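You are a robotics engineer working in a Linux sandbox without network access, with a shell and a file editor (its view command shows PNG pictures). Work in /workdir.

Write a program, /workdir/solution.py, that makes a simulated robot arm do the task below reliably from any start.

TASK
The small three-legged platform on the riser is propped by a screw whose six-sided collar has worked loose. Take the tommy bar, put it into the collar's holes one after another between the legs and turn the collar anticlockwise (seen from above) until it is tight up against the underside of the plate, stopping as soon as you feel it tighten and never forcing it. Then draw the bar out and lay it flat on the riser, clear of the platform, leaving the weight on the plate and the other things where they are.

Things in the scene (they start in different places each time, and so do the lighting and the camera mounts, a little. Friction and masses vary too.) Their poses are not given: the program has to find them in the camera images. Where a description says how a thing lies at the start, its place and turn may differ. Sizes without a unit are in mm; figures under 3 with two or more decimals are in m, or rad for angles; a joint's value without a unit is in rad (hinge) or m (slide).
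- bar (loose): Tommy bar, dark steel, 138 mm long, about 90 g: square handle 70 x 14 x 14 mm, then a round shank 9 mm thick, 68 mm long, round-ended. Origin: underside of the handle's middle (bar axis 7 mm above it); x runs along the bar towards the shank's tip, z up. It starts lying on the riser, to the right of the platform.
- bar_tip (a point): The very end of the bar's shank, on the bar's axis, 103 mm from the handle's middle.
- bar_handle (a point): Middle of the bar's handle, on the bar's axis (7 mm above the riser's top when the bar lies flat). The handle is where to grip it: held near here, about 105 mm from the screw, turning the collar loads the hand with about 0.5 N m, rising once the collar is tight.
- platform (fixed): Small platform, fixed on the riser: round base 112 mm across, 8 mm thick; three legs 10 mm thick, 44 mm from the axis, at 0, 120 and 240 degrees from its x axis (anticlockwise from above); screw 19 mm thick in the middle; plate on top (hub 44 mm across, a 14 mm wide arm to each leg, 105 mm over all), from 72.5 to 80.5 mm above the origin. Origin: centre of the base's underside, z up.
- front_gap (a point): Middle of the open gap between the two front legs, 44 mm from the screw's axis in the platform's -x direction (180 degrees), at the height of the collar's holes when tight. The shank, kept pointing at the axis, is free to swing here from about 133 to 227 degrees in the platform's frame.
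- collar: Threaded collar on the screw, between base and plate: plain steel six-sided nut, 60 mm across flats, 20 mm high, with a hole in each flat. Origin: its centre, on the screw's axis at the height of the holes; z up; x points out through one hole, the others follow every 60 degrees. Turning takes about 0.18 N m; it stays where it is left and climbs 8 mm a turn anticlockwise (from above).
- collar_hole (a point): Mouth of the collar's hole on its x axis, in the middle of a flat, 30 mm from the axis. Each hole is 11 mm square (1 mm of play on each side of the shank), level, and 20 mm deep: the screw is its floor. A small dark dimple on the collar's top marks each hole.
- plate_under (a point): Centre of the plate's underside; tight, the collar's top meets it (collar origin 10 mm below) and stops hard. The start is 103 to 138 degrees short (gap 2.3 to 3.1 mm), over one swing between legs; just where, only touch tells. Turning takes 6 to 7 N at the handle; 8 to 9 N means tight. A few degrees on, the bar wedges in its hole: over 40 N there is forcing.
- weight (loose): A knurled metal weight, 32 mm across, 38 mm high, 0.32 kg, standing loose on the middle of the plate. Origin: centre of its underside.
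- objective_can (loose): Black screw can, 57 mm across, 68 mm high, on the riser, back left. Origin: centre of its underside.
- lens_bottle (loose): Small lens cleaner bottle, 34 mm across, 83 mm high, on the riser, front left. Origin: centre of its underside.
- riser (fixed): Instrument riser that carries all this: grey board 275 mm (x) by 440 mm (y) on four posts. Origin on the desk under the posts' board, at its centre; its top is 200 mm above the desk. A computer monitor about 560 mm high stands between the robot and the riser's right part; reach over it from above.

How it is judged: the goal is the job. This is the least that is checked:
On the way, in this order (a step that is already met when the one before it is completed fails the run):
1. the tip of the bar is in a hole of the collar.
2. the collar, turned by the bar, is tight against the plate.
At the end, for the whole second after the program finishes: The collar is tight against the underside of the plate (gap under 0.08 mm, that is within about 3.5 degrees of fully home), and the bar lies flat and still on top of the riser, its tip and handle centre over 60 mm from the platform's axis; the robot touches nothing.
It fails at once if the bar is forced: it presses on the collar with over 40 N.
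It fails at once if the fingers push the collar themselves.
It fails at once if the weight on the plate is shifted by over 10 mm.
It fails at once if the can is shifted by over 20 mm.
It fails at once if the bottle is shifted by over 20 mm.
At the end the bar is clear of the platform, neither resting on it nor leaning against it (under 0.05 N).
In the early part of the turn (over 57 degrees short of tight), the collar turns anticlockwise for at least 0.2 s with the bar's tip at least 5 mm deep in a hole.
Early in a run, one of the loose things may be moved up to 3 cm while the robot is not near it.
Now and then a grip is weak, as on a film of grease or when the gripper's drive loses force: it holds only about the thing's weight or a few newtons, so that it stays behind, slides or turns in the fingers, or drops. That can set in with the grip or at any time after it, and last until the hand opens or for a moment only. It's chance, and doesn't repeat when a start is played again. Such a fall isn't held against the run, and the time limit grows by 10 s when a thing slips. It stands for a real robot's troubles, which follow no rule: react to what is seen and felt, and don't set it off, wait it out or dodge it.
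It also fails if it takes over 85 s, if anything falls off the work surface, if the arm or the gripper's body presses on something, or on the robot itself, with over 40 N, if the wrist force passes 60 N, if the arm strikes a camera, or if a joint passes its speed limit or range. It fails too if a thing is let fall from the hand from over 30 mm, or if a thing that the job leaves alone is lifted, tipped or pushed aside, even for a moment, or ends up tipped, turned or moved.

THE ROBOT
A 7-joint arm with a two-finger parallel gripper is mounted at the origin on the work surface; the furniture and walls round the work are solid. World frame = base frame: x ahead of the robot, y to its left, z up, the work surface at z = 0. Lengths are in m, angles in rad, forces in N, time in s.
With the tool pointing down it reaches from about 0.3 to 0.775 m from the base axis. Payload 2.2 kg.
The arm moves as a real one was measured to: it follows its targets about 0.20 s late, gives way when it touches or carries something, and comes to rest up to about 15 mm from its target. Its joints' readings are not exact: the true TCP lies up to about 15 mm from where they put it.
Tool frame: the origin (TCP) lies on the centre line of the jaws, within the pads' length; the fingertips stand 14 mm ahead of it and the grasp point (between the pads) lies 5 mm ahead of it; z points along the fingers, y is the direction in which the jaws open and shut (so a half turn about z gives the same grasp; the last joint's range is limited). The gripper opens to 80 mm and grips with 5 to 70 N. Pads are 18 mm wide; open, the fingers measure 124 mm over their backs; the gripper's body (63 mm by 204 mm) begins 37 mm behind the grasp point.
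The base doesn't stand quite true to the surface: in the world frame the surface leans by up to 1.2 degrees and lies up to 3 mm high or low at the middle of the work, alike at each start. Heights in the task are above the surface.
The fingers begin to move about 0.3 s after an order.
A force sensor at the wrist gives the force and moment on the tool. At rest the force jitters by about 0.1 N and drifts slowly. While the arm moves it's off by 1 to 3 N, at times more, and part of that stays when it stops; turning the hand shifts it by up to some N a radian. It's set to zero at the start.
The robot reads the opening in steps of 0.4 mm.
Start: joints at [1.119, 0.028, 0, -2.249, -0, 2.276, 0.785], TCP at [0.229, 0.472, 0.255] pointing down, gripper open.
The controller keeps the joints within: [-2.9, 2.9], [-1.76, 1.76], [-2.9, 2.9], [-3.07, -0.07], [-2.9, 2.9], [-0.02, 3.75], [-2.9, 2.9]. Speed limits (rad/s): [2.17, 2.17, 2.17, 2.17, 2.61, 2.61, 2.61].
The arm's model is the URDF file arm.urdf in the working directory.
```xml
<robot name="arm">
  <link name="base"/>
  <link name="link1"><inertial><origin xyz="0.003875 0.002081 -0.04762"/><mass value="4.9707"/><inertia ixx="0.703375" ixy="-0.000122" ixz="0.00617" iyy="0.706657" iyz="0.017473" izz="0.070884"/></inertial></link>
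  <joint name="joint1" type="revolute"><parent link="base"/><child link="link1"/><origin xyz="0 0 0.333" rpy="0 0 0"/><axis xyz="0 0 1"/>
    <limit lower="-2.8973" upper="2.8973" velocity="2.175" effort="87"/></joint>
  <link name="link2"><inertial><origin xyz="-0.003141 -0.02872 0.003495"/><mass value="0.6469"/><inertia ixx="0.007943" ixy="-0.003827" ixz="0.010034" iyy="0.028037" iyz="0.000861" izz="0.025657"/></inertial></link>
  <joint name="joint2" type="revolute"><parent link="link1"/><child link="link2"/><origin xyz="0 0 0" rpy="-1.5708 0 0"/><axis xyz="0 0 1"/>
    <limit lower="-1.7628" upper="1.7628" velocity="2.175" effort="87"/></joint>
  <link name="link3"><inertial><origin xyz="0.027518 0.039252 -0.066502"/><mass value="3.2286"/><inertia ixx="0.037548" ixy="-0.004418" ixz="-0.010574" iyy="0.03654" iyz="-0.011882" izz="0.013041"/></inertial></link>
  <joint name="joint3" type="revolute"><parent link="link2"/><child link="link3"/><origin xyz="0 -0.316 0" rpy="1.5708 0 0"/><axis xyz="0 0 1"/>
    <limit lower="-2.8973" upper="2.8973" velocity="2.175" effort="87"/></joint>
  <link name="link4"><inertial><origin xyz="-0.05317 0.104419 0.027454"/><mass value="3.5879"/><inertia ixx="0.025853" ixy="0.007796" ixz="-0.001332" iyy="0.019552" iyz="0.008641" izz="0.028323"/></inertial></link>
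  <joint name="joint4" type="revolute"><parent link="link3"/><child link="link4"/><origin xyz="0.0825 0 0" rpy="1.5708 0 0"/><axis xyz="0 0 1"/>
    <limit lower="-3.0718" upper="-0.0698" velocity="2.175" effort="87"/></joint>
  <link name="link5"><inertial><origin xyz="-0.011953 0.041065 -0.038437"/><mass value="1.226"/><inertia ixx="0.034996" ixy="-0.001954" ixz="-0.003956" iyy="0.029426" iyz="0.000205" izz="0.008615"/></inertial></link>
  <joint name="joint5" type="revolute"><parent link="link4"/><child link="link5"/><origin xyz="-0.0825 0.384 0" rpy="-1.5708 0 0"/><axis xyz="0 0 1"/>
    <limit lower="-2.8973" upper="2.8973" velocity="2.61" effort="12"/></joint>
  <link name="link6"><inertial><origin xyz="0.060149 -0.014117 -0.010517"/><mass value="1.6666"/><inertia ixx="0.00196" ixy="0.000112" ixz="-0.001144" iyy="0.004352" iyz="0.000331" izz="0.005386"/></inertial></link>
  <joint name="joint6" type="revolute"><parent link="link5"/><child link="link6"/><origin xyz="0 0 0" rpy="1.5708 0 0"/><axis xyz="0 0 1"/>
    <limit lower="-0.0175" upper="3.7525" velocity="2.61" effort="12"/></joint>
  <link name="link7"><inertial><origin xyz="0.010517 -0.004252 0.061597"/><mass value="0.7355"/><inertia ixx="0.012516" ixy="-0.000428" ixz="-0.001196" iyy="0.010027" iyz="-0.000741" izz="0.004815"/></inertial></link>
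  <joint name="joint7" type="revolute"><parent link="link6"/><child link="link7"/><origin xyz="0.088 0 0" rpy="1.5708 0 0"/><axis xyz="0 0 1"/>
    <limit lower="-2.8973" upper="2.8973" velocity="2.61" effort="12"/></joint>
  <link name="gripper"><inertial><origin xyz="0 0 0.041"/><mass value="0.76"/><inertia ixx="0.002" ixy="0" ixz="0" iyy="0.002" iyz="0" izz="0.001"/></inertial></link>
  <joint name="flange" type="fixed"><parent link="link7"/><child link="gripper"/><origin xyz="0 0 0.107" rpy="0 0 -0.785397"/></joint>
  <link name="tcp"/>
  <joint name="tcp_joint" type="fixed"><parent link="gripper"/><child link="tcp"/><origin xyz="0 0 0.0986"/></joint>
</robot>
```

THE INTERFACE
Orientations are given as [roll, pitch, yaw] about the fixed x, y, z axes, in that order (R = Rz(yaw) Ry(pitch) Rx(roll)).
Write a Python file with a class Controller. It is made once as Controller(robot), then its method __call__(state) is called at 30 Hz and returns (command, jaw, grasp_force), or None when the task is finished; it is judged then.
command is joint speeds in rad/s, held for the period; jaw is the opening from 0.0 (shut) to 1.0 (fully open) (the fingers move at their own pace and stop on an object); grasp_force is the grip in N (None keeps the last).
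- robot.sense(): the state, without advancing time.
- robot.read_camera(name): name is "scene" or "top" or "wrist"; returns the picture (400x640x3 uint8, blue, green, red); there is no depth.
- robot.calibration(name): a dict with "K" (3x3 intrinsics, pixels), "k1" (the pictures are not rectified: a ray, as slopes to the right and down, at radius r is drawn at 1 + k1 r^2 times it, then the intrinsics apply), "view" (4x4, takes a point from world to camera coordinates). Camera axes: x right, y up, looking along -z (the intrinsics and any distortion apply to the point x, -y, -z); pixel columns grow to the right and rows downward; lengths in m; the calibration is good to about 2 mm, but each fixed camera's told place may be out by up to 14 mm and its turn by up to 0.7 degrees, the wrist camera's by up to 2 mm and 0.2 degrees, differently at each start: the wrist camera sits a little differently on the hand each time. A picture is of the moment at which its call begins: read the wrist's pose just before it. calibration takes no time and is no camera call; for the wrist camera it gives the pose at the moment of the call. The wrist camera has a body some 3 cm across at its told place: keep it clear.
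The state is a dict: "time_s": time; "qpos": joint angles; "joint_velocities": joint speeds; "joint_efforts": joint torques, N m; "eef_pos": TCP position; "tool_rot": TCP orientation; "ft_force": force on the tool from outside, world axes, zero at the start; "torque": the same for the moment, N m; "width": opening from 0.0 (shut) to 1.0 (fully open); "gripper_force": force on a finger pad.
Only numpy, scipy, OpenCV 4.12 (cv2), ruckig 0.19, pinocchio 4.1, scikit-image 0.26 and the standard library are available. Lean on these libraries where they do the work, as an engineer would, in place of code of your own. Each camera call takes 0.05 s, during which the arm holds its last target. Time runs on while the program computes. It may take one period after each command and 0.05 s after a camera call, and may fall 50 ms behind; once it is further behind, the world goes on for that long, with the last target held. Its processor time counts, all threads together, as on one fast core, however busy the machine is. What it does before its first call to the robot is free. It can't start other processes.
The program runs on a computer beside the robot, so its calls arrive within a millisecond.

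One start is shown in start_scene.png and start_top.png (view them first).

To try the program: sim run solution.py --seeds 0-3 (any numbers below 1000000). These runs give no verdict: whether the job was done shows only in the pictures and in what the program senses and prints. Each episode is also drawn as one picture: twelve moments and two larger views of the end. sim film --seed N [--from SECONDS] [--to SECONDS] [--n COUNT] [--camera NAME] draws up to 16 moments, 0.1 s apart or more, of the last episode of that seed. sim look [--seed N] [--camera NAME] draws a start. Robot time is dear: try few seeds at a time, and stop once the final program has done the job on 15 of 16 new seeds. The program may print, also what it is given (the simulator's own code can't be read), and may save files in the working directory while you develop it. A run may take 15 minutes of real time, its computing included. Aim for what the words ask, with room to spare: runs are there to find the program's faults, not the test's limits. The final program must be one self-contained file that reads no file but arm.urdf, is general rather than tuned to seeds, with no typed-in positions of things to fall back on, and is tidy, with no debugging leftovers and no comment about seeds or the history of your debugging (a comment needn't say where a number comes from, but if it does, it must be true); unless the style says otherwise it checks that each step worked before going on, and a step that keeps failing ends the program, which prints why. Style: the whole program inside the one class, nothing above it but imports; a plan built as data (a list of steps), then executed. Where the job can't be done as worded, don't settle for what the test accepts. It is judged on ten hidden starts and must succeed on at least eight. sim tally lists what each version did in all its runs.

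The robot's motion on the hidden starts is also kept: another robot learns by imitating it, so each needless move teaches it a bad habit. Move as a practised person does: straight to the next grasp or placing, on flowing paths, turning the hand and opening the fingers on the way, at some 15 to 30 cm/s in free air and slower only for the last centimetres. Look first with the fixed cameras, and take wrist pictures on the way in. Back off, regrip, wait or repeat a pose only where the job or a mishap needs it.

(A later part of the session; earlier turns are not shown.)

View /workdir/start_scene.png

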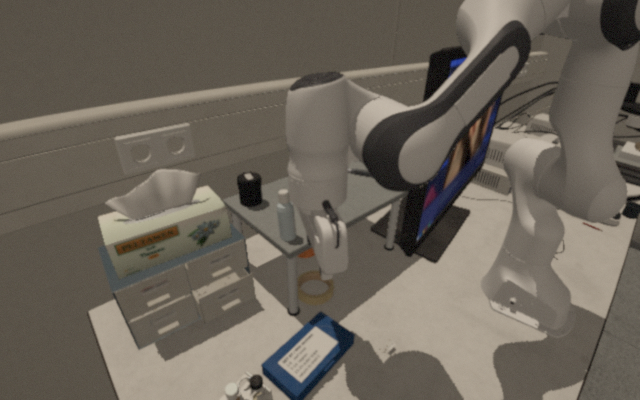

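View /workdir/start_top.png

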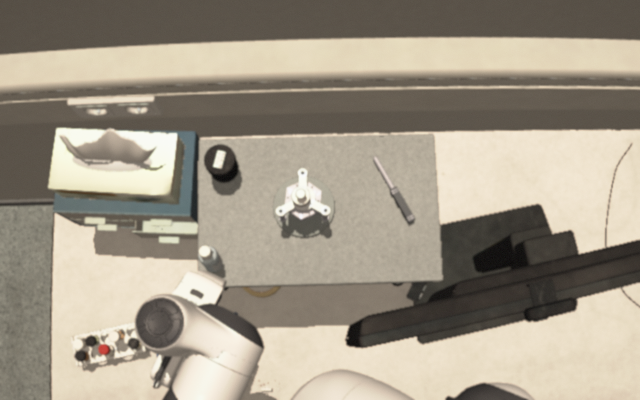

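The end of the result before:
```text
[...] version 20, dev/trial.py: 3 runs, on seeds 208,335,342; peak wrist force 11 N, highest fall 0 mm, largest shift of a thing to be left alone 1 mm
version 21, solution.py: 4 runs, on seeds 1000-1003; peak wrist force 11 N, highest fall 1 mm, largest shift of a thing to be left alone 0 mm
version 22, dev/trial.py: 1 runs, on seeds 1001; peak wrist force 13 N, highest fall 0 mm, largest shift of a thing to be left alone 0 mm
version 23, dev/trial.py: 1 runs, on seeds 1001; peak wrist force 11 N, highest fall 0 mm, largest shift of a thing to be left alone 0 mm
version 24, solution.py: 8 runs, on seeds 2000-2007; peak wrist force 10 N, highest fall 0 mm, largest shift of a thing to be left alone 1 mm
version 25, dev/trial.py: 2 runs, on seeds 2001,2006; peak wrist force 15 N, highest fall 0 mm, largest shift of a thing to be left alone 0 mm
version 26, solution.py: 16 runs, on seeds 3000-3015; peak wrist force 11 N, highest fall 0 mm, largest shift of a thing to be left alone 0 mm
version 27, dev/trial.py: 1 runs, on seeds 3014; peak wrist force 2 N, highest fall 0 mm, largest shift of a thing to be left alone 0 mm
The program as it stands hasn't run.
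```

```bash
cd /workdir && sed -n 455,790p solution.py
```

```bash
cd /workdir && python -m dev.a75; sed -n 880,1032p solution.py
```

```text

    @staticmethod
    def _smooth(u):
        return u ** 3 * (10 - 15 * u + 6 * u * u)

    def _brake(self):
        """Ends the strokes under way with a short, smooth stop."""
        here, soon = self._course(), self._course(0.01)
        changes = {name: (soon[name] - here[name]) / 0.01 * 0.4 / 1.875 for name in here}
        self.goal = {name: here[name] + changes[name] / 2 for name in here}
        self.strokes = [(name, change, self.now - 0.2, 0.4) for name, change in changes.items()]

    @staticmethod
    def _held(hold):
        """The frame of the bar's tip (x along the bar, z up) in the TCP's frame."""
        return pin.SE3(pin.rpy.rpyToMatrix(np.pi, hold[3], hold[4]), np.array(hold[:3]))

    def _hold_at(self, ahead):
        return np.array([self.HANDLE_TO_TIP - ahead, 0, self.GRIP_DEPTH, 0, 0])

    def _tilt(self, lean, heading):
        """The roll that a lean gives at this heading, and the dip of the tip that goes with the steepest leans."""
        u = np.clip((heading - self.lean_from) / np.radians(45), 0, 1)
        return u * u * (3 - 2 * u) * np.array([lean, 0.45 * max(self.roll + lean - np.radians(35), 0)])

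    def _unskewed(self, c):
        """The same line of the bar as the coordinates c give, told by its aim and heading alone."""
        heading = c["heading"] + np.interp(c["back"], (self.TIP_IN, self.TIP_OUT), (max(c["skew"] / 3, 0), c["skew"]))
        aim = c["aim"] + (self.MOUTH_RADIUS - 0.004) * (self._ahead(heading) - self._ahead(c["heading"]))
        return dict(c, aim=aim, heading=heading, skew=0.0)

    def _pose(self, c):
        """The TCP's pose for the coordinates c. The bar dips about the middle of the hole."""
        c = self._unskewed(c)
        roll, dip = self._tilt(c["lean"], c["heading"])
        turn = pin.rpy.rpyToMatrix(-roll - c["roll"], dip - c["pitch"], c["heading"])
        tip = c["aim"] - turn[:, 0] * c["back"] - [0, 0, dip * (self.MOUTH_RADIUS + self.TIP_IN) / 2]
        return pin.SE3(turn, tip) * self._held(c["hold"]).inverse()

    def _solve(self, pose, q, shoulder, rounds=3):
        """Joint angles near q that put the TCP at pose, with the first two joints as near to shoulder as may be."""
        freedom = np.array([1, 1 / 3, 1e3, 1e3, 1e3, 1e3, 1e3])
        for _ in range(rounds):
            jacobian = pin.computeFrameJacobian(self.model, self.data, q, self.tcp, pin.LOCAL_WORLD_ALIGNED)
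            at = pin.updateFramePlacement(self.model, self.data, self.tcp)
            error = np.r_[pose.translation - at.translation, pin.log3(pose.rotation @ at.rotation.T)]
            pull = np.r_[0.5 * (shoulder - q[:2]), np.zeros(5)]
            loose = jacobian * freedom
            q = q + pull + loose.T @ np.linalg.solve(loose @ jacobian.T + 1e-6 * np.eye(6), error - jacobian @ pull)
        return q

    def _tick(self, lead=0.0, push=None):
        """One control period. The arm is a spring with dry friction, so its target is set off by what these take.

        push is a force for the bar to exert and the point where it does.
        """
        course = self._course()
        to_world = self._level(course["arm"]).inverse()
        offsets, out = course["arm"][self.OFFSETS], course["elbow"]
        shoulder = self.shoulder_start + (self.SHOULDER_OUT - self.shoulder_start) * [out, out ** 2.5]
        last_time, last = self.history[-1]
        q = self._solve(to_world * self._pose(course), last + offsets, shoulder) - offsets
        q = np.clip(q, self.model.lowerPositionLimit + 0.06, self.model.upperPositionLimit - 0.06)
        period = max(self.now - last_time, self.DT)
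        speed = (q - last) / period
        acceleration = np.clip(2 * (speed - self.speed) / (period + self.period), -6, 6)
        self.speed, self.period = speed, period
        self.history.append((self.now, q))
        times, past = map(np.array, zip(*self.history))
        error = np.array([np.interp(self.now - self.LAG, times, joint) for joint in past.T]) - self.state["qpos"]

        jacobian = pin.computeFrameJacobian(self.model, self.data, q, self.flange, pin.LOCAL_WORLD_ALIGNED)
        flange = pin.updateFramePlacement(self.model, self.data, self.flange).translation
        stiffness = np.diag(self.JOINT_STIFFNESS) + jacobian.T * self.FLANGE_STIFFNESS @ jacobian
        damping = np.diag(self.JOINT_DAMPING) + jacobian.T * self.FLANGE_DAMPING @ jacobian
        inertia = pin.crba(self.model, self.data, q) + 0.05 * np.eye(7)
        self.sliding = np.clip(self.sliding + (speed + 3 * error * (not self.touching)) * self.DT / 0.0007, -1, 1)
        if not self.touching:
            self.trim = np.clip(self.trim + 2 * self.DT * np.clip(stiffness @ error, -0.6, 0.6), -1.5, 1.5)
        torque = 0.85 * self.JOINT_FRICTION * self.sliding + self.trim + damping @ speed + inertia @ acceleration
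        if push is not None:
            force, point = push
            torque += jacobian.T @ np.r_[force, np.cross(to_world.act(point) - flange, force)]
        target = q + (lead - self.DT) * speed + 0.5 * error + np.linalg.solve(stiffness, torque)
        target = np.clip(target, self.model.lowerPositionLimit + 0.02, self.model.upperPositionLimit - 0.02)
        command = np.clip((target - self.target) / self.DT, -2.0, 2.0)
        self.target = self.target + command * self.DT
        yield command, self.opening / 0.08, self.grip_force
        self._feel(patience=0.25 if push is None else 0.0)

    def _feel(self, patience):
        """Smooths the wrist's load, less the moment of the hand's own weight, and watches the grip.

        A grip that fails for less than patience is left to the next picture; under load the bar twists at once.
        """
        own = np.cross(pin.rpy.rpyToMatrix(self.state["tool_rot"]) @ self.HAND_MOMENT, [0, 0, -1])
        self.load += 0.35 * (np.r_[self.state["ft_force"], self.state["torque"] - own] - self.load)
        watched = self.holding and not self.slipping
        if not watched or self.state["gripper_force"] > 0.5 * self.GRIP_FORCE:
            self.firm_at = self.now
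        if self.holding and self.width < self.EMPTY:
            self.holding = False
            raise self.Slip("the bar has left the fingers")
        if watched and abs(self.width - self.grip_width) > 0.0014:
            raise self.Slip("the fingers have lost their hold on the handle")
        if self.now > self.firm_at + patience:
            raise self.Slip("the grip has gone weak")

    def _until(self, time):
        while self.now < time:
            yield from self._tick()

    def _tip(self):
        """The measured frame of the bar's tip."""
        return self._hand(self.state["qpos"], self.cal) * self._held(self.goal["hold"])

    # ------------------------------------------------------------------ clearance

    def _balls(self):
        """Obstacles as balls (x, y, z, radius): the platform's and a huge one for the duct; the can's and bottle's."""
        heads = self._leg_heads(self.cal)
        fixed = [[*(head - [0, 0, drop]), 0.0085] for head in heads for drop in (0.006, 0.022, 0.038, 0.06)]
        fixed += [[*(0.7 * head + 0.3 * heads.mean(axis=0) - [0, 0, 0.006]), 0.009] for head in heads]
        fixed += [[*(self.axis + [0, 0, z]), r] for z, r in ((0.06, 0.035), (0.105, 0.019))]
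        fixed += [[*(self.axis + [self.duct + 100, 0, 0]), 100]]
        shapes = {"can": ((0.025, 0.03), (0.052, 0.031)), "bottle": ((0.02, 0.017), (0.05, 0.017), (0.07, 0.019))}
        loose = [[*(self.axis + [*place, z]), r] for name, place in self.loose.items() for z, r in shapes[name]]
        return np.array(fixed), np.reshape(loose, (-1, 4))

    @staticmethod
    def _hand_room(pose, opening, balls):
        """The least gap between the balls and the gripper's body, its fingers, their tips and the wrist camera."""
        middles = np.array([[0, 0, -0.077], [0, 0, -0.016], [0, 0, 0.007], [0.076, -0.009, -0.078]])
        halves = np.array([[0.0315, 0.102, 0.045], [0.011, opening / 2 + 0.022, 0.016],
                           [0.01, opening / 2 + 0.013, 0.007], [0.016, 0.016, 0.016]])
        inside = np.abs(((balls[:, :3] - pose.translation) @ pose.rotation)[:, None] - middles) - halves
        gaps = np.linalg.norm(np.maximum(inside, 0), axis=2) + np.minimum(inside.max(axis=2), 0)
        return (gaps - balls[:, 3:]).min(initial=1.0)

    def _monitor_room(self, pose):
        """The least gap between the arm and the monitor when the TCP is at pose."""
        self.posture = self._solve(pose, self.posture, self.SHOULDER_OUT, rounds=4)
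        pin.forwardKinematics(self.model, self.data, self.posture)
        end, way = self.monitor
        points = np.array([self.data.oMi[j].act(np.array(at, float))[:2] for j, at, _ in self.ARM_BALLS])
        along, across = np.array([way, [-way[1], way[0]]]) @ (points - self.axis[:2] - end).T
        beyond = np.array([-along, np.abs(across) - self.MONITOR_HALF])
        gaps = np.linalg.norm(np.maximum(beyond, 0), axis=0) + np.minimum(beyond.max(axis=0), 0)
        return (gaps - [radius for _, _, radius in self.ARM_BALLS]).min()

    def _over(self, point, heading, hold):
        """Coordinates that put the upright hand's grip on the bar at point."""
        return dict(aim=point, heading=heading, back=-hold[0], hold=hold, lean=0.0, roll=0.0, pitch=0.0, skew=0.0)

    def _bar_room(self, middle, heading):
        """The gap between the rim of the platform's base and a lying bar, placed from the platform's axis."""
        points = middle + np.outer(np.linspace(-0.035, self.HANDLE_TO_TIP, 15), self._ahead(heading))
        return np.linalg.norm(points[:, :2], axis=1).min() - self.BASE_RADIUS - self.BAR_HALF

    def _duct_room(self, place):
        """The gap between the duct's face and the tip of the bar that is held at these coordinates."""
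        return self.axis[0] + self.duct - (place["aim"] - place["back"] * self._ahead(place["heading"]))[0]

    def _choose_place(self, bar, hold=None):
        """Where to take the bar that lies at the pose bar or, if it is held with hold, where to lay it near there.

        The hand is set back, aside or askew only as far as it, the arm and the bar need the room; on taking, the
        closing fingers slide the bar to it. Returns the coordinates and the opening.
        """
        (middle, heading), taking = bar, hold is None
        bar_room = min(self._bar_room(*bar), 0.002) if taking else 0.014
        balls, best = np.vstack(self._balls()), (np.inf, None)
        options = itertools.product((0, 0.008, 0.016, 0.026, 0.036), (0, -0.008, 0.008, -0.015, 0.015, -0.021, -0.026),
                                    np.radians([0, 8, -8, 16, 24, 32]))
        for effort, behind, aside, askew in sorted((1.6 * b + abs(s) + 0.07 * abs(a), b, s, a) for b, s, a in options):
            if effort > best[0]:
                break
            span = 2 * (abs(aside) + self.BAR_HALF / np.cos(askew) + 0.011 * np.tan(abs(askew)))
            if taking and span > 0.068:
                continue
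            if taking:
                hold = self._hold_at(self.GRIP_AHEAD - behind)
            ahead = self.HANDLE_TO_TIP - hold[0]
            point = middle + (ahead if taking else ahead - behind) * self._ahead(heading)
            point += aside * self._ahead(heading + askew + np.pi / 2)
            place = self._over(self.axis + point, heading + askew, hold)
            opening = min(span + 0.026, 0.08) if taking else 0.034
            pose = self._pose(place)
            room = self._hand_room(pose, opening, balls)
            gap = self._bar_room(point - ahead * self._ahead(heading + askew), heading + askew)
            if not taking:
                gap = min(gap, self._duct_room(place))
            cost = effort + 20 * max(0.007 - room, 0) + 8 * max(bar_room - gap, 0)
            if cost < best[0]:
                cost += 3 * max(0.012 - self._monitor_room(pose), 0)
            if cost < best[0]:
                best = cost, (place, opening, room)
        place, opening, room = best[1]
        if room < -0.002 or self._monitor_room(self._pose(place)) < -0.015:
            raise self.Impasse("there is no room for the hand at the bar's place")
        return place, opening

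    def _at_hole(self, heading, back, height=None):
        """Coordinates that line the bar up with the hole at heading; any skew is towards the middle of the gap."""
        aim = self.axis + [0, 0, self._hole_height() if height is None else height]
        skew = self.skew * np.interp(heading - self.cal[self.YAW], np.radians([-20, 15]), (1, -1))
        return dict(aim=aim, heading=heading, back=back, lean=self.lean, roll=self.roll, pitch=0.0, skew=skew)

    def _latest(self):
        """The coordinates that follow from the calibration: the arm's errors and the bar's place in the hand."""
        held = pin.exp6(self.cal[self.MOUNT]) * self.wrist_mount * self.tip_in_camera
        return dict(arm=self.cal[:9], hold=np.r_[held.translation, -np.arcsin(held.rotation[2, 0]), 0])

    def _swing_room(self, heading, balls):
        """The least gap to the monitor and the balls, on the way into the hole with this heading and when pushing."""
        stages = [self._at_hole(heading, back) for back in np.linspace(self.TIP_OUT, self.TIP_IN, 3)]
        stages.append(dict(stages[-1], heading=heading + self.HOLE_LAG, skew=0.0))
        poses = [self._pose({**self.goal, **stage}) for stage in stages]
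        tips = [pose * self._held(self.goal["hold"]) for pose in poses]
        bar = np.vstack([tip.translation - np.outer(np.linspace(0.06, 0.135, 7), tip.rotation[:, 0]) for tip in tips])
        gaps = np.linalg.norm(bar[:, None] - balls[:, :3], axis=2) - balls[:, 3] - 0.009
        monitor = min(map(self._monitor_room, poses if self.skew else (poses[0], poses[-1])))
        monitor = max(monitor, monitor / 2)  # it cannot be shifted, so brushing it is the lesser evil
        return min(gaps.min(initial=1.0), monitor, *(self._hand_room(pose, 2 * self.BAR_HALF, balls) for pose in poses))

    def _choose_swing(self):
        """The hand's tilt and the range of the hole's headings that keep clear of the monitor, can and bottle.

        Where room is short, the hand is rolled to the right, and at last the bar is skewed as it goes in and out.
        The ranges and shapes are generous, so the last resort accepts a room that is a little below zero.
        """
        balls, choices = self._balls()[1], []
        # Tilts in degrees: roll, lean, and the heading from which the lean sets in.
        steep = [(0, 0, 0), (0, 26, -25), (0, 44, -25)]
        plain = [*steep, (0, 15, -25), (0, 35, -25), *itertools.product([0], (15, 26, 35, 44), [-10]), (0, 15, 3),
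                 (0, 26, 3)]
        rolled = [(-18, 18, -20), (-18, 33, -20), (-18, 44, -20)]
        for skew, tilts, enough in ((0, plain, 0.008), (0, rolled, 0.004), (12, steep + rolled, -0.003)):
            headings = self.cal[self.YAW] + np.linspace(*self.SWING - [np.radians(skew) / 6, self.HOLE_LAG], 11)
            fine = np.linspace(headings[0], headings[-1], 81)
            first, last = np.triu_indices(len(fine), np.searchsorted(fine - fine[0], self.HOLE_STEP + np.radians(0.5)))
            for tilt in np.radians([(skew, *tilt) for tilt in tilts]):
                self.skew, self.roll, self.lean, self.lean_from = tilt
                rooms = np.interp(fine, headings, [self._swing_room(heading, balls) for heading in headings])
                room = np.array([rooms[i:j + 1].min() for i, j in zip(first, last)])
                merit = 2 * np.minimum(room, 0.012) + 0.01 * (fine[last] - fine[first]) - 0.01 * self.lean ** 2
                best = merit.argmax()
                choices.append((merit[best], room[best], *tilt, fine[first[best]], fine[last[best]]))
            _, room, *tilt, self.first_heading, self.last_heading = max(choices)
            self.skew, self.roll, self.lean, self.lean_from = tilt
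            if room > enough:
                return
        raise self.Impasse("the can, the bottle or the monitor leaves no room to swing the bar from hole to hole")

    def _transfer(self, delay, **goal):
        """A stroke at carrying height, bowed away from the monitor if need be; returns the time at which it ends."""
        start, end = dict(self.goal), {**self.goal, **goal}
        span = np.linalg.norm(self._pose(end).translation - self._pose(start).translation)
        duration = max(0.7 + span / 0.27, 0.5 + abs(end["heading"] - start["heading"]) / 1.1)
        enough = min(0.014, self._monitor_room(self._pose(end)), self._monitor_room(self._pose(start))) - 0.001
        for bow in np.outer((0, 0.012, 0.024, 0.036, 0.048), [1, 0, 0]):
            rooms = []
            for u in np.linspace(0.3, 0.7, 7):
                c = {name: start[name] + self._smooth(u) * (end[name] - start[name]) for name in start}
                c["aim"] = c["aim"] + self._smooth(1 - abs(2 * u - 1)) * bow
                rooms.append(self._monitor_room(self._pose(c)))
            if min(rooms) > enough:
                break
        self._move(duration / 2, delay, aim=start["aim"] + bow)
        self._move(duration / 2, delay + duration / 2, aim=start["aim"])
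        return self._move(duration, delay, **goal)

    def _raised(self, point, height=None):
        return np.r_[point[:2], self.axis[2] + (self.CARRY_HEIGHT if height is None else height)]

    # ------------------------------------------------------------------ steps

    def _survey(self):
        """Finds the things with the top camera."""
        view = self._picture("top", self._told_pose("top"))
        found = self._find_legs(view, self._under_camera(view, self.RISER_TOP + self.PLATE_TOP), (0.3, 0.45), 0.001)
        if found is None:
            raise self.Impasse("the platform is not to be seen")
        self.top_axis = np.r_[found[0][:2], self.RISER_TOP]
        self.cal = self.prior = np.r_[self.ARM_ERRORS, np.zeros(6), self.top_axis, found[1], 0.004]
        self.duct = self._find_duct(view, self.axis - [0, 0.18, 0]) - self.axis[0]
        bar = self._find_bar(view, self.axis + [self.duct - 0.13, -0.18, self.BAR_HALF], 0.13)
        if bar is None:
            raise self.Impasse("the bar is not to be seen")
        self.bar = bar[0] - self.axis, bar[1]
        end, way = self._find_monitor(view)
        self.monitor = end - self.axis[:2], way
        self._see_loose_things(view)
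        self._take_over_arm()
        yield from self._tick()

    def _take_over_arm(self):
        """Starts the coordinates and the servo from where the arm stands."""
        self.state = self.robot.sense()
        q, hold = self.state["qpos"], self._hold_at(self.GRIP_AHEAD)
        told = pin.SE3(pin.rpy.rpyToMatrix(self.state["tool_rot"]), self.state["eef_pos"])
        self.wrist_mount = (self._told_pose("wrist") * told).inverse()
        self.goal = self._over(told.act(np.array([0, 0, hold[2]])), self.state["tool_rot"][2], hold)
        self.goal.update(elbow=0.0, arm=np.zeros(9))
        self.shoulder_start, self.target = q[:2], q
        self.history, self.period = deque([(self.now - self.DT, q)], 8), self.DT

    def _see_loose_things(self, view):
        """Where the can and the bottle stand, from the platform's axis; one that is hidden keeps its last place."""
        axis = self.top_axis[:2]
        anywhere = [-0.04, 0.06], np.array([0.15, 0.21])
        near, half = (self.loose["can"], 0.04) if "can" in self.loose else anywhere
        can = self._find_can(view, axis + near, half)
        if can is not None:
            self.loose["can"] = can - axis
        others = [(axis, 0.062)] + ([(axis + self.loose["can"], 0.035)] if "can" in self.loose else [])
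        near, half = (self.loose["bottle"], 0.055) if "bottle" in self.loose else anywhere
        bottle = self._find_bottle(view, axis + near, half, others)
        if bottle is not None:
            self.loose["bottle"] = bottle - axis

    def _set_out(self):
        """Rises and crosses over the platform to the bar, while the elbow swings out round the monitor's end."""
        grasp, self.opening = self._choose_place(self.bar)
        for third in range(3):
            self._move(1.2, 0.6 * third, elbow=(third + 1) / 3)
        self._move(1.0, aim=self._raised(self.goal["aim"], self.CARRY_HEIGHT + 0.02), arm=self.cal[:9])
        via = np.clip(grasp["aim"][0], self.axis[0] - 0.06, self.axis[0] - 0.02), self.axis[1]
        self._move(2.8, 0.5, aim=np.r_[via, self.goal["aim"][2]], heading=grasp["heading"])
        self.arrival = self._move(1.9, 2.1, aim=np.r_[grasp["aim"][:2], self.goal["aim"][2]])
        while self.now < self.arrival - 0.85:
            if np.linalg.norm(self.state["eef_pos"][:2] - via) < 0.09:
                yield from self._watch_platform()
            yield from self._until(self.now + 0.17)
        self._check_seen()
```

```text
-0.007721127411442447 [  0.    0.    0.    0.  -27.6  53.9]
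-0.007721127411442447 [  0.    0.    0.    0.  -27.6  53.9]
-0.0075376522951463056 [ 12.    0.    0.    0.  -29.6  53.9]
the can, the bottle or the monitor leaves no room to swing the bar from hole to hole
0.16493000599999985
44 10 [47.  51.4 56.3 61.8 53.3]
44 20 [38.8 39.1 39.3 39.4 23.5]
44 26 [32.9 28.7 24.1 20.4  5. ]
44 31 [24.5 17.  10.4  5.  -9.6]
44 34 [ 14.7   7.4   1.1  -3.9 -18. ]
50 10 [61.  65.3 70.1 75.3 66.2]
50 20 [52.3 52.1 51.6 51.  33.7]
50 26 [46.  40.9 35.2 30.3 13.5]
50 31 [36.9 28.2 20.4 13.5 -2.7]
50 34 [ 26.4  17.9  10.3   3.7 -12. ]
                yield from self._until(self.now + 0.15)
        view = yield from self._look()
        meant, tip = self._pose(self.goal) * self._held(self.goal["hold"]), self._tip()
        askew = np.cross(meant.rotation[:, 0], tip.rotation[:, 0])[2]
        frame = pin.SE3(pin.rpy.rpyToMatrix(0, 0, askew) @ meant.rotation, meant.translation)
        shift = self._find_stripes(view, frame, 1, 0.02, 0.004)
        if shift is None or self.width < self.EMPTY:
            raise self.Mishap("the handle is not between the fingers")
        if self.state["gripper_force"] < 0.5 * self.GRIP_FORCE:
            raise self.Slip("the grip has gone weak")
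        self.tip_in_camera = view.from_work * frame * pin.SE3(np.eye(3), shift)
        self.grip_width, self.holding, self.slipping = self.width, True, False

    def _shift_in_hand(self, view):
        """How far the bar seems to have moved since it was gripped, or None if it is not to be seen."""
        return self._find_stripes(view._replace(from_work=pin.SE3.Identity()), self.tip_in_camera, 1, 0.03, 0.002)

    def _stripe_in_place(self, view):
        """Whether either stripe at the held handle's front is where it was; a shadow's edge may blur the other."""
        middle = np.array([self.HANDLE_TO_STRIPES - self.HANDLE_TO_TIP, 0, self.BAR_HALF])
        profile = self._plan_view(view._replace(from_work=self.tip_in_camera), middle, 0.005, 0.00025)[0].mean(axis=0)
        ridge = profile - np.maximum(np.roll(profile, 7), np.roll(profile, -7))
        slope = np.abs(np.roll(profile, 2) - np.roll(profile, -2))
        return bool(np.any((ridge > 0.25 + slope)[[12, 28]]))

    def _check_hold(self):
        """Looks at the platform and at the bar in the hand; a doubtful picture is taken again."""
        for _ in range(2):
            view = yield from self._watch_platform()
            shift = self._shift_in_hand(view)
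            if shift is not None and abs(shift[0]) < 0.00055:
                self.tip_in_camera = self.tip_in_camera * pin.SE3(np.eye(3), shift * [0, 0.3, 0])
                return
            if (shift is None or abs(shift[0]) < 0.001) and self._stripe_in_place(view):
                return
        raise self.Slip("the bar has moved in the fingers")

    def _next_hole(self, slack=np.radians(3)):
        """The heading of the hole that leaves the longest swing; it may lie outside the chosen range by slack."""
        first = self.first_heading - slack
        return first + (self._holes() - first) % self.HOLE_STEP

    def _aim_anew(self, height=None):
        """Steers the tip to the hole as it is known now, or to a better one; returns the time at which that is done."""
        heading = self.goal["heading"] + self._wrap(self._holes() - self.goal["heading"], self.HOLE_STEP)
        if not self.first_heading - np.radians(3) < heading < self.last_heading + np.radians(1):
            heading = self._next_hole()
        duration = 0.55 + abs(heading - self.goal["heading"])
        return self._move(duration, **self._at_hole(heading, self.TIP_OUT, height), **self._latest())

    def _carry(self):
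        """Lifts the bar, drawing it back if its tip lies under the duct, and brings the tip before a hole."""
        heading = self._next_hole(np.radians(1.5))
        self._move(0.55, aim=self.goal["aim"] - [max(0.014 - self._duct_room(self.goal), 0), 0, 0])
        self._move(1.0, aim=self._raised(self.goal["aim"]))
        end = self._transfer(0.45, **self._at_hole(heading, 0.02, self.CARRY_HEIGHT), **self._latest())
        for time in (self.now + 0.4, end - 0.55):
            yield from self._until(time)
            yield from self._check_hold()
        self._aim_anew(self.CARRY_HEIGHT)
        end = self._move(1.25, aim=self.axis + [0, 0, self._hole_height()])
        yield from self._until(end - 0.75)
        yield from self._check_hold()
        yield from self._until(max(self._aim_anew(), end) - 0.15)

    def _felt(self, turn):
        """The force and the moment on the bar since the last zeroing, in the axes of turn."""
        return (self.load - self.zero).reshape(2, 3) @ turn

    def _depth(self):
        """How far the tip is past the hole's mouth."""
        tip = self._tip()
        return self.MOUTH_RADIUS - (self.axis - tip.translation)[:2] @ tip.rotation[:2, 0]

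    def _insert(self):
        """Slides the tip in, yielding to the hole's edges."""
        self.hole = self.goal["heading"]
        turn = pin.rpy.rpyToMatrix(0, 0, self.hole)
        end = self._move(1.1, back=self.TIP_IN)
        yield from self._until(self.now + 0.3)
        self.zero, self.touching = self.load.copy(), True
        while self.now < end or (self._depth() < 0.014 and self.now < end + 0.5):
            yield from self._tick()
            force = self._felt(turn)[0]
            give = (force - np.clip(force, -1.2, 1.2)) * [0, 1, 1]
            self.goal["aim"] = self.goal["aim"] + turn @ give * 0.003 * self.DT
            if force[0] < -10:
                break
        yield from self._check_hold()
        if self._depth() < 0.012:
            raise self.Mishap("the bar has not gone into the hole")
        self.misses = 0

    def _mouth(self):
        """The point of the bar that is in the hole's mouth, and the heading from there to the axis."""
        tip = self._tip()
        mouth = tip.translation - tip.rotation[:, 0] * self._depth()
        return mouth, np.angle((self.axis - mouth) @ [1, 1j, 0])

    def _turn(self):
        """Pushes the collar round with a metered force until the swing ends or the collar stops.

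        The bar is to bear on the hole's mouth only. A moment about the mouth means that the tip bears too,
        which multiplies the forces in the hole, so the hand is turned until that moment is gone.
        """
        self.goal = self._unskewed(self.goal)
        began, finish = self.now, self.last_heading + self.HOLE_LAG
        height = self.goal["aim"][2] - self.axis[2] - self._hole_height()
        aside = (self.goal["aim"] - self.axis) * [1, 1, 0]
        pace = deque([self.goal["heading"]] * 5, 5)
        track = deque(maxlen=8)
        force = rate = lag = ease = trail = 0.0
        while True:
            mouth, bearing = self._mouth()
            self._note_hole(max(bearing - self.HOLE_LAG, self.hole))
            track.append(bearing)
            moving = (track[-1] - track[0]) / (len(track) * self.DT)
            hand = self._hand(self.state["qpos"], self.cal)
            felt, moment = self._felt(hand.rotation * [1, -1, -1])
            wedge = felt[1] * hand.actInv(mouth)[0] - moment[2]
            level = self._felt(pin.rpy.rpyToMatrix(0, 0, bearing))[0]
            effort = level[1]
            if moving > 0.2 and self.now > began + 1:
                self.efforts.append(effort)
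            limit = max(np.median(self.efforts[-30:] or [0]) + 2.5, 8.5 if wedge > -0.05 else 12)
            if self.turned < self.LEAST_TURN - np.radians(10):
                limit = 13
            stopped = moving < 0.1 and (effort > limit or wedge > 0.25)
            hindered = force > max(effort + 6, 10)
            if stopped or hindered or bearing > finish - 0.005:
                break

            wanted = np.radians(32 if self.turned < self.LEAST_TURN - 0.25 else 22)
            rate = min(rate + 1.2 * self.DT * (self.now > began + 0.3), wanted, 0.12 + 3 * (finish - bearing))
            if self.now < began + 0.44:
                pace[-1] += 0.3 * max(bearing - pace[-1], 0)
            leash = bearing + rate * self.LAG + 0.04 - pace[-1]
            pace.append(pace[-1] + np.clip(0.3 * leash, 0, rate * self.DT))
            force += self.DT * (14 if self.now < began + 0.44 else 65 * (pace[0] - bearing))
            lag += 0.3 * (pace[0] - bearing - lag)
            ease = np.clip(ease + 1.2 * self.DT * (wedge - np.clip(wedge, -0.04, 0.04)), -0.05, 0.1)
            height += 0.002 * self.DT * (level[2] - np.clip(level[2], -2, 2))
            aside *= 0.93
            heading = pace[-1] - lag - ease
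            aim = aside + self.MOUTH_RADIUS * (self._ahead(heading) - self._ahead(pace[-1]))
            # The lean follows a calmed heading; if it followed every correction, the arm would shake.
            trail += 0.06 * (lag + ease - trail)
            roll = self.roll + (self._tilt(self.lean, pace[-1] - trail) - self._tilt(self.lean, heading))[0]
            self.goal.update(heading=heading, roll=roll, aim=self.axis + aim + [0, 0, self._hole_height() + height])
            yield from self._tick(push=(force * self._ahead(bearing - np.pi / 2), mouth))

        skew = self._at_hole(self.hole, self.TIP_IN)["skew"]
        slack = self.hole + 0.02 * (skew <= 0) - max(ease, 0)
```

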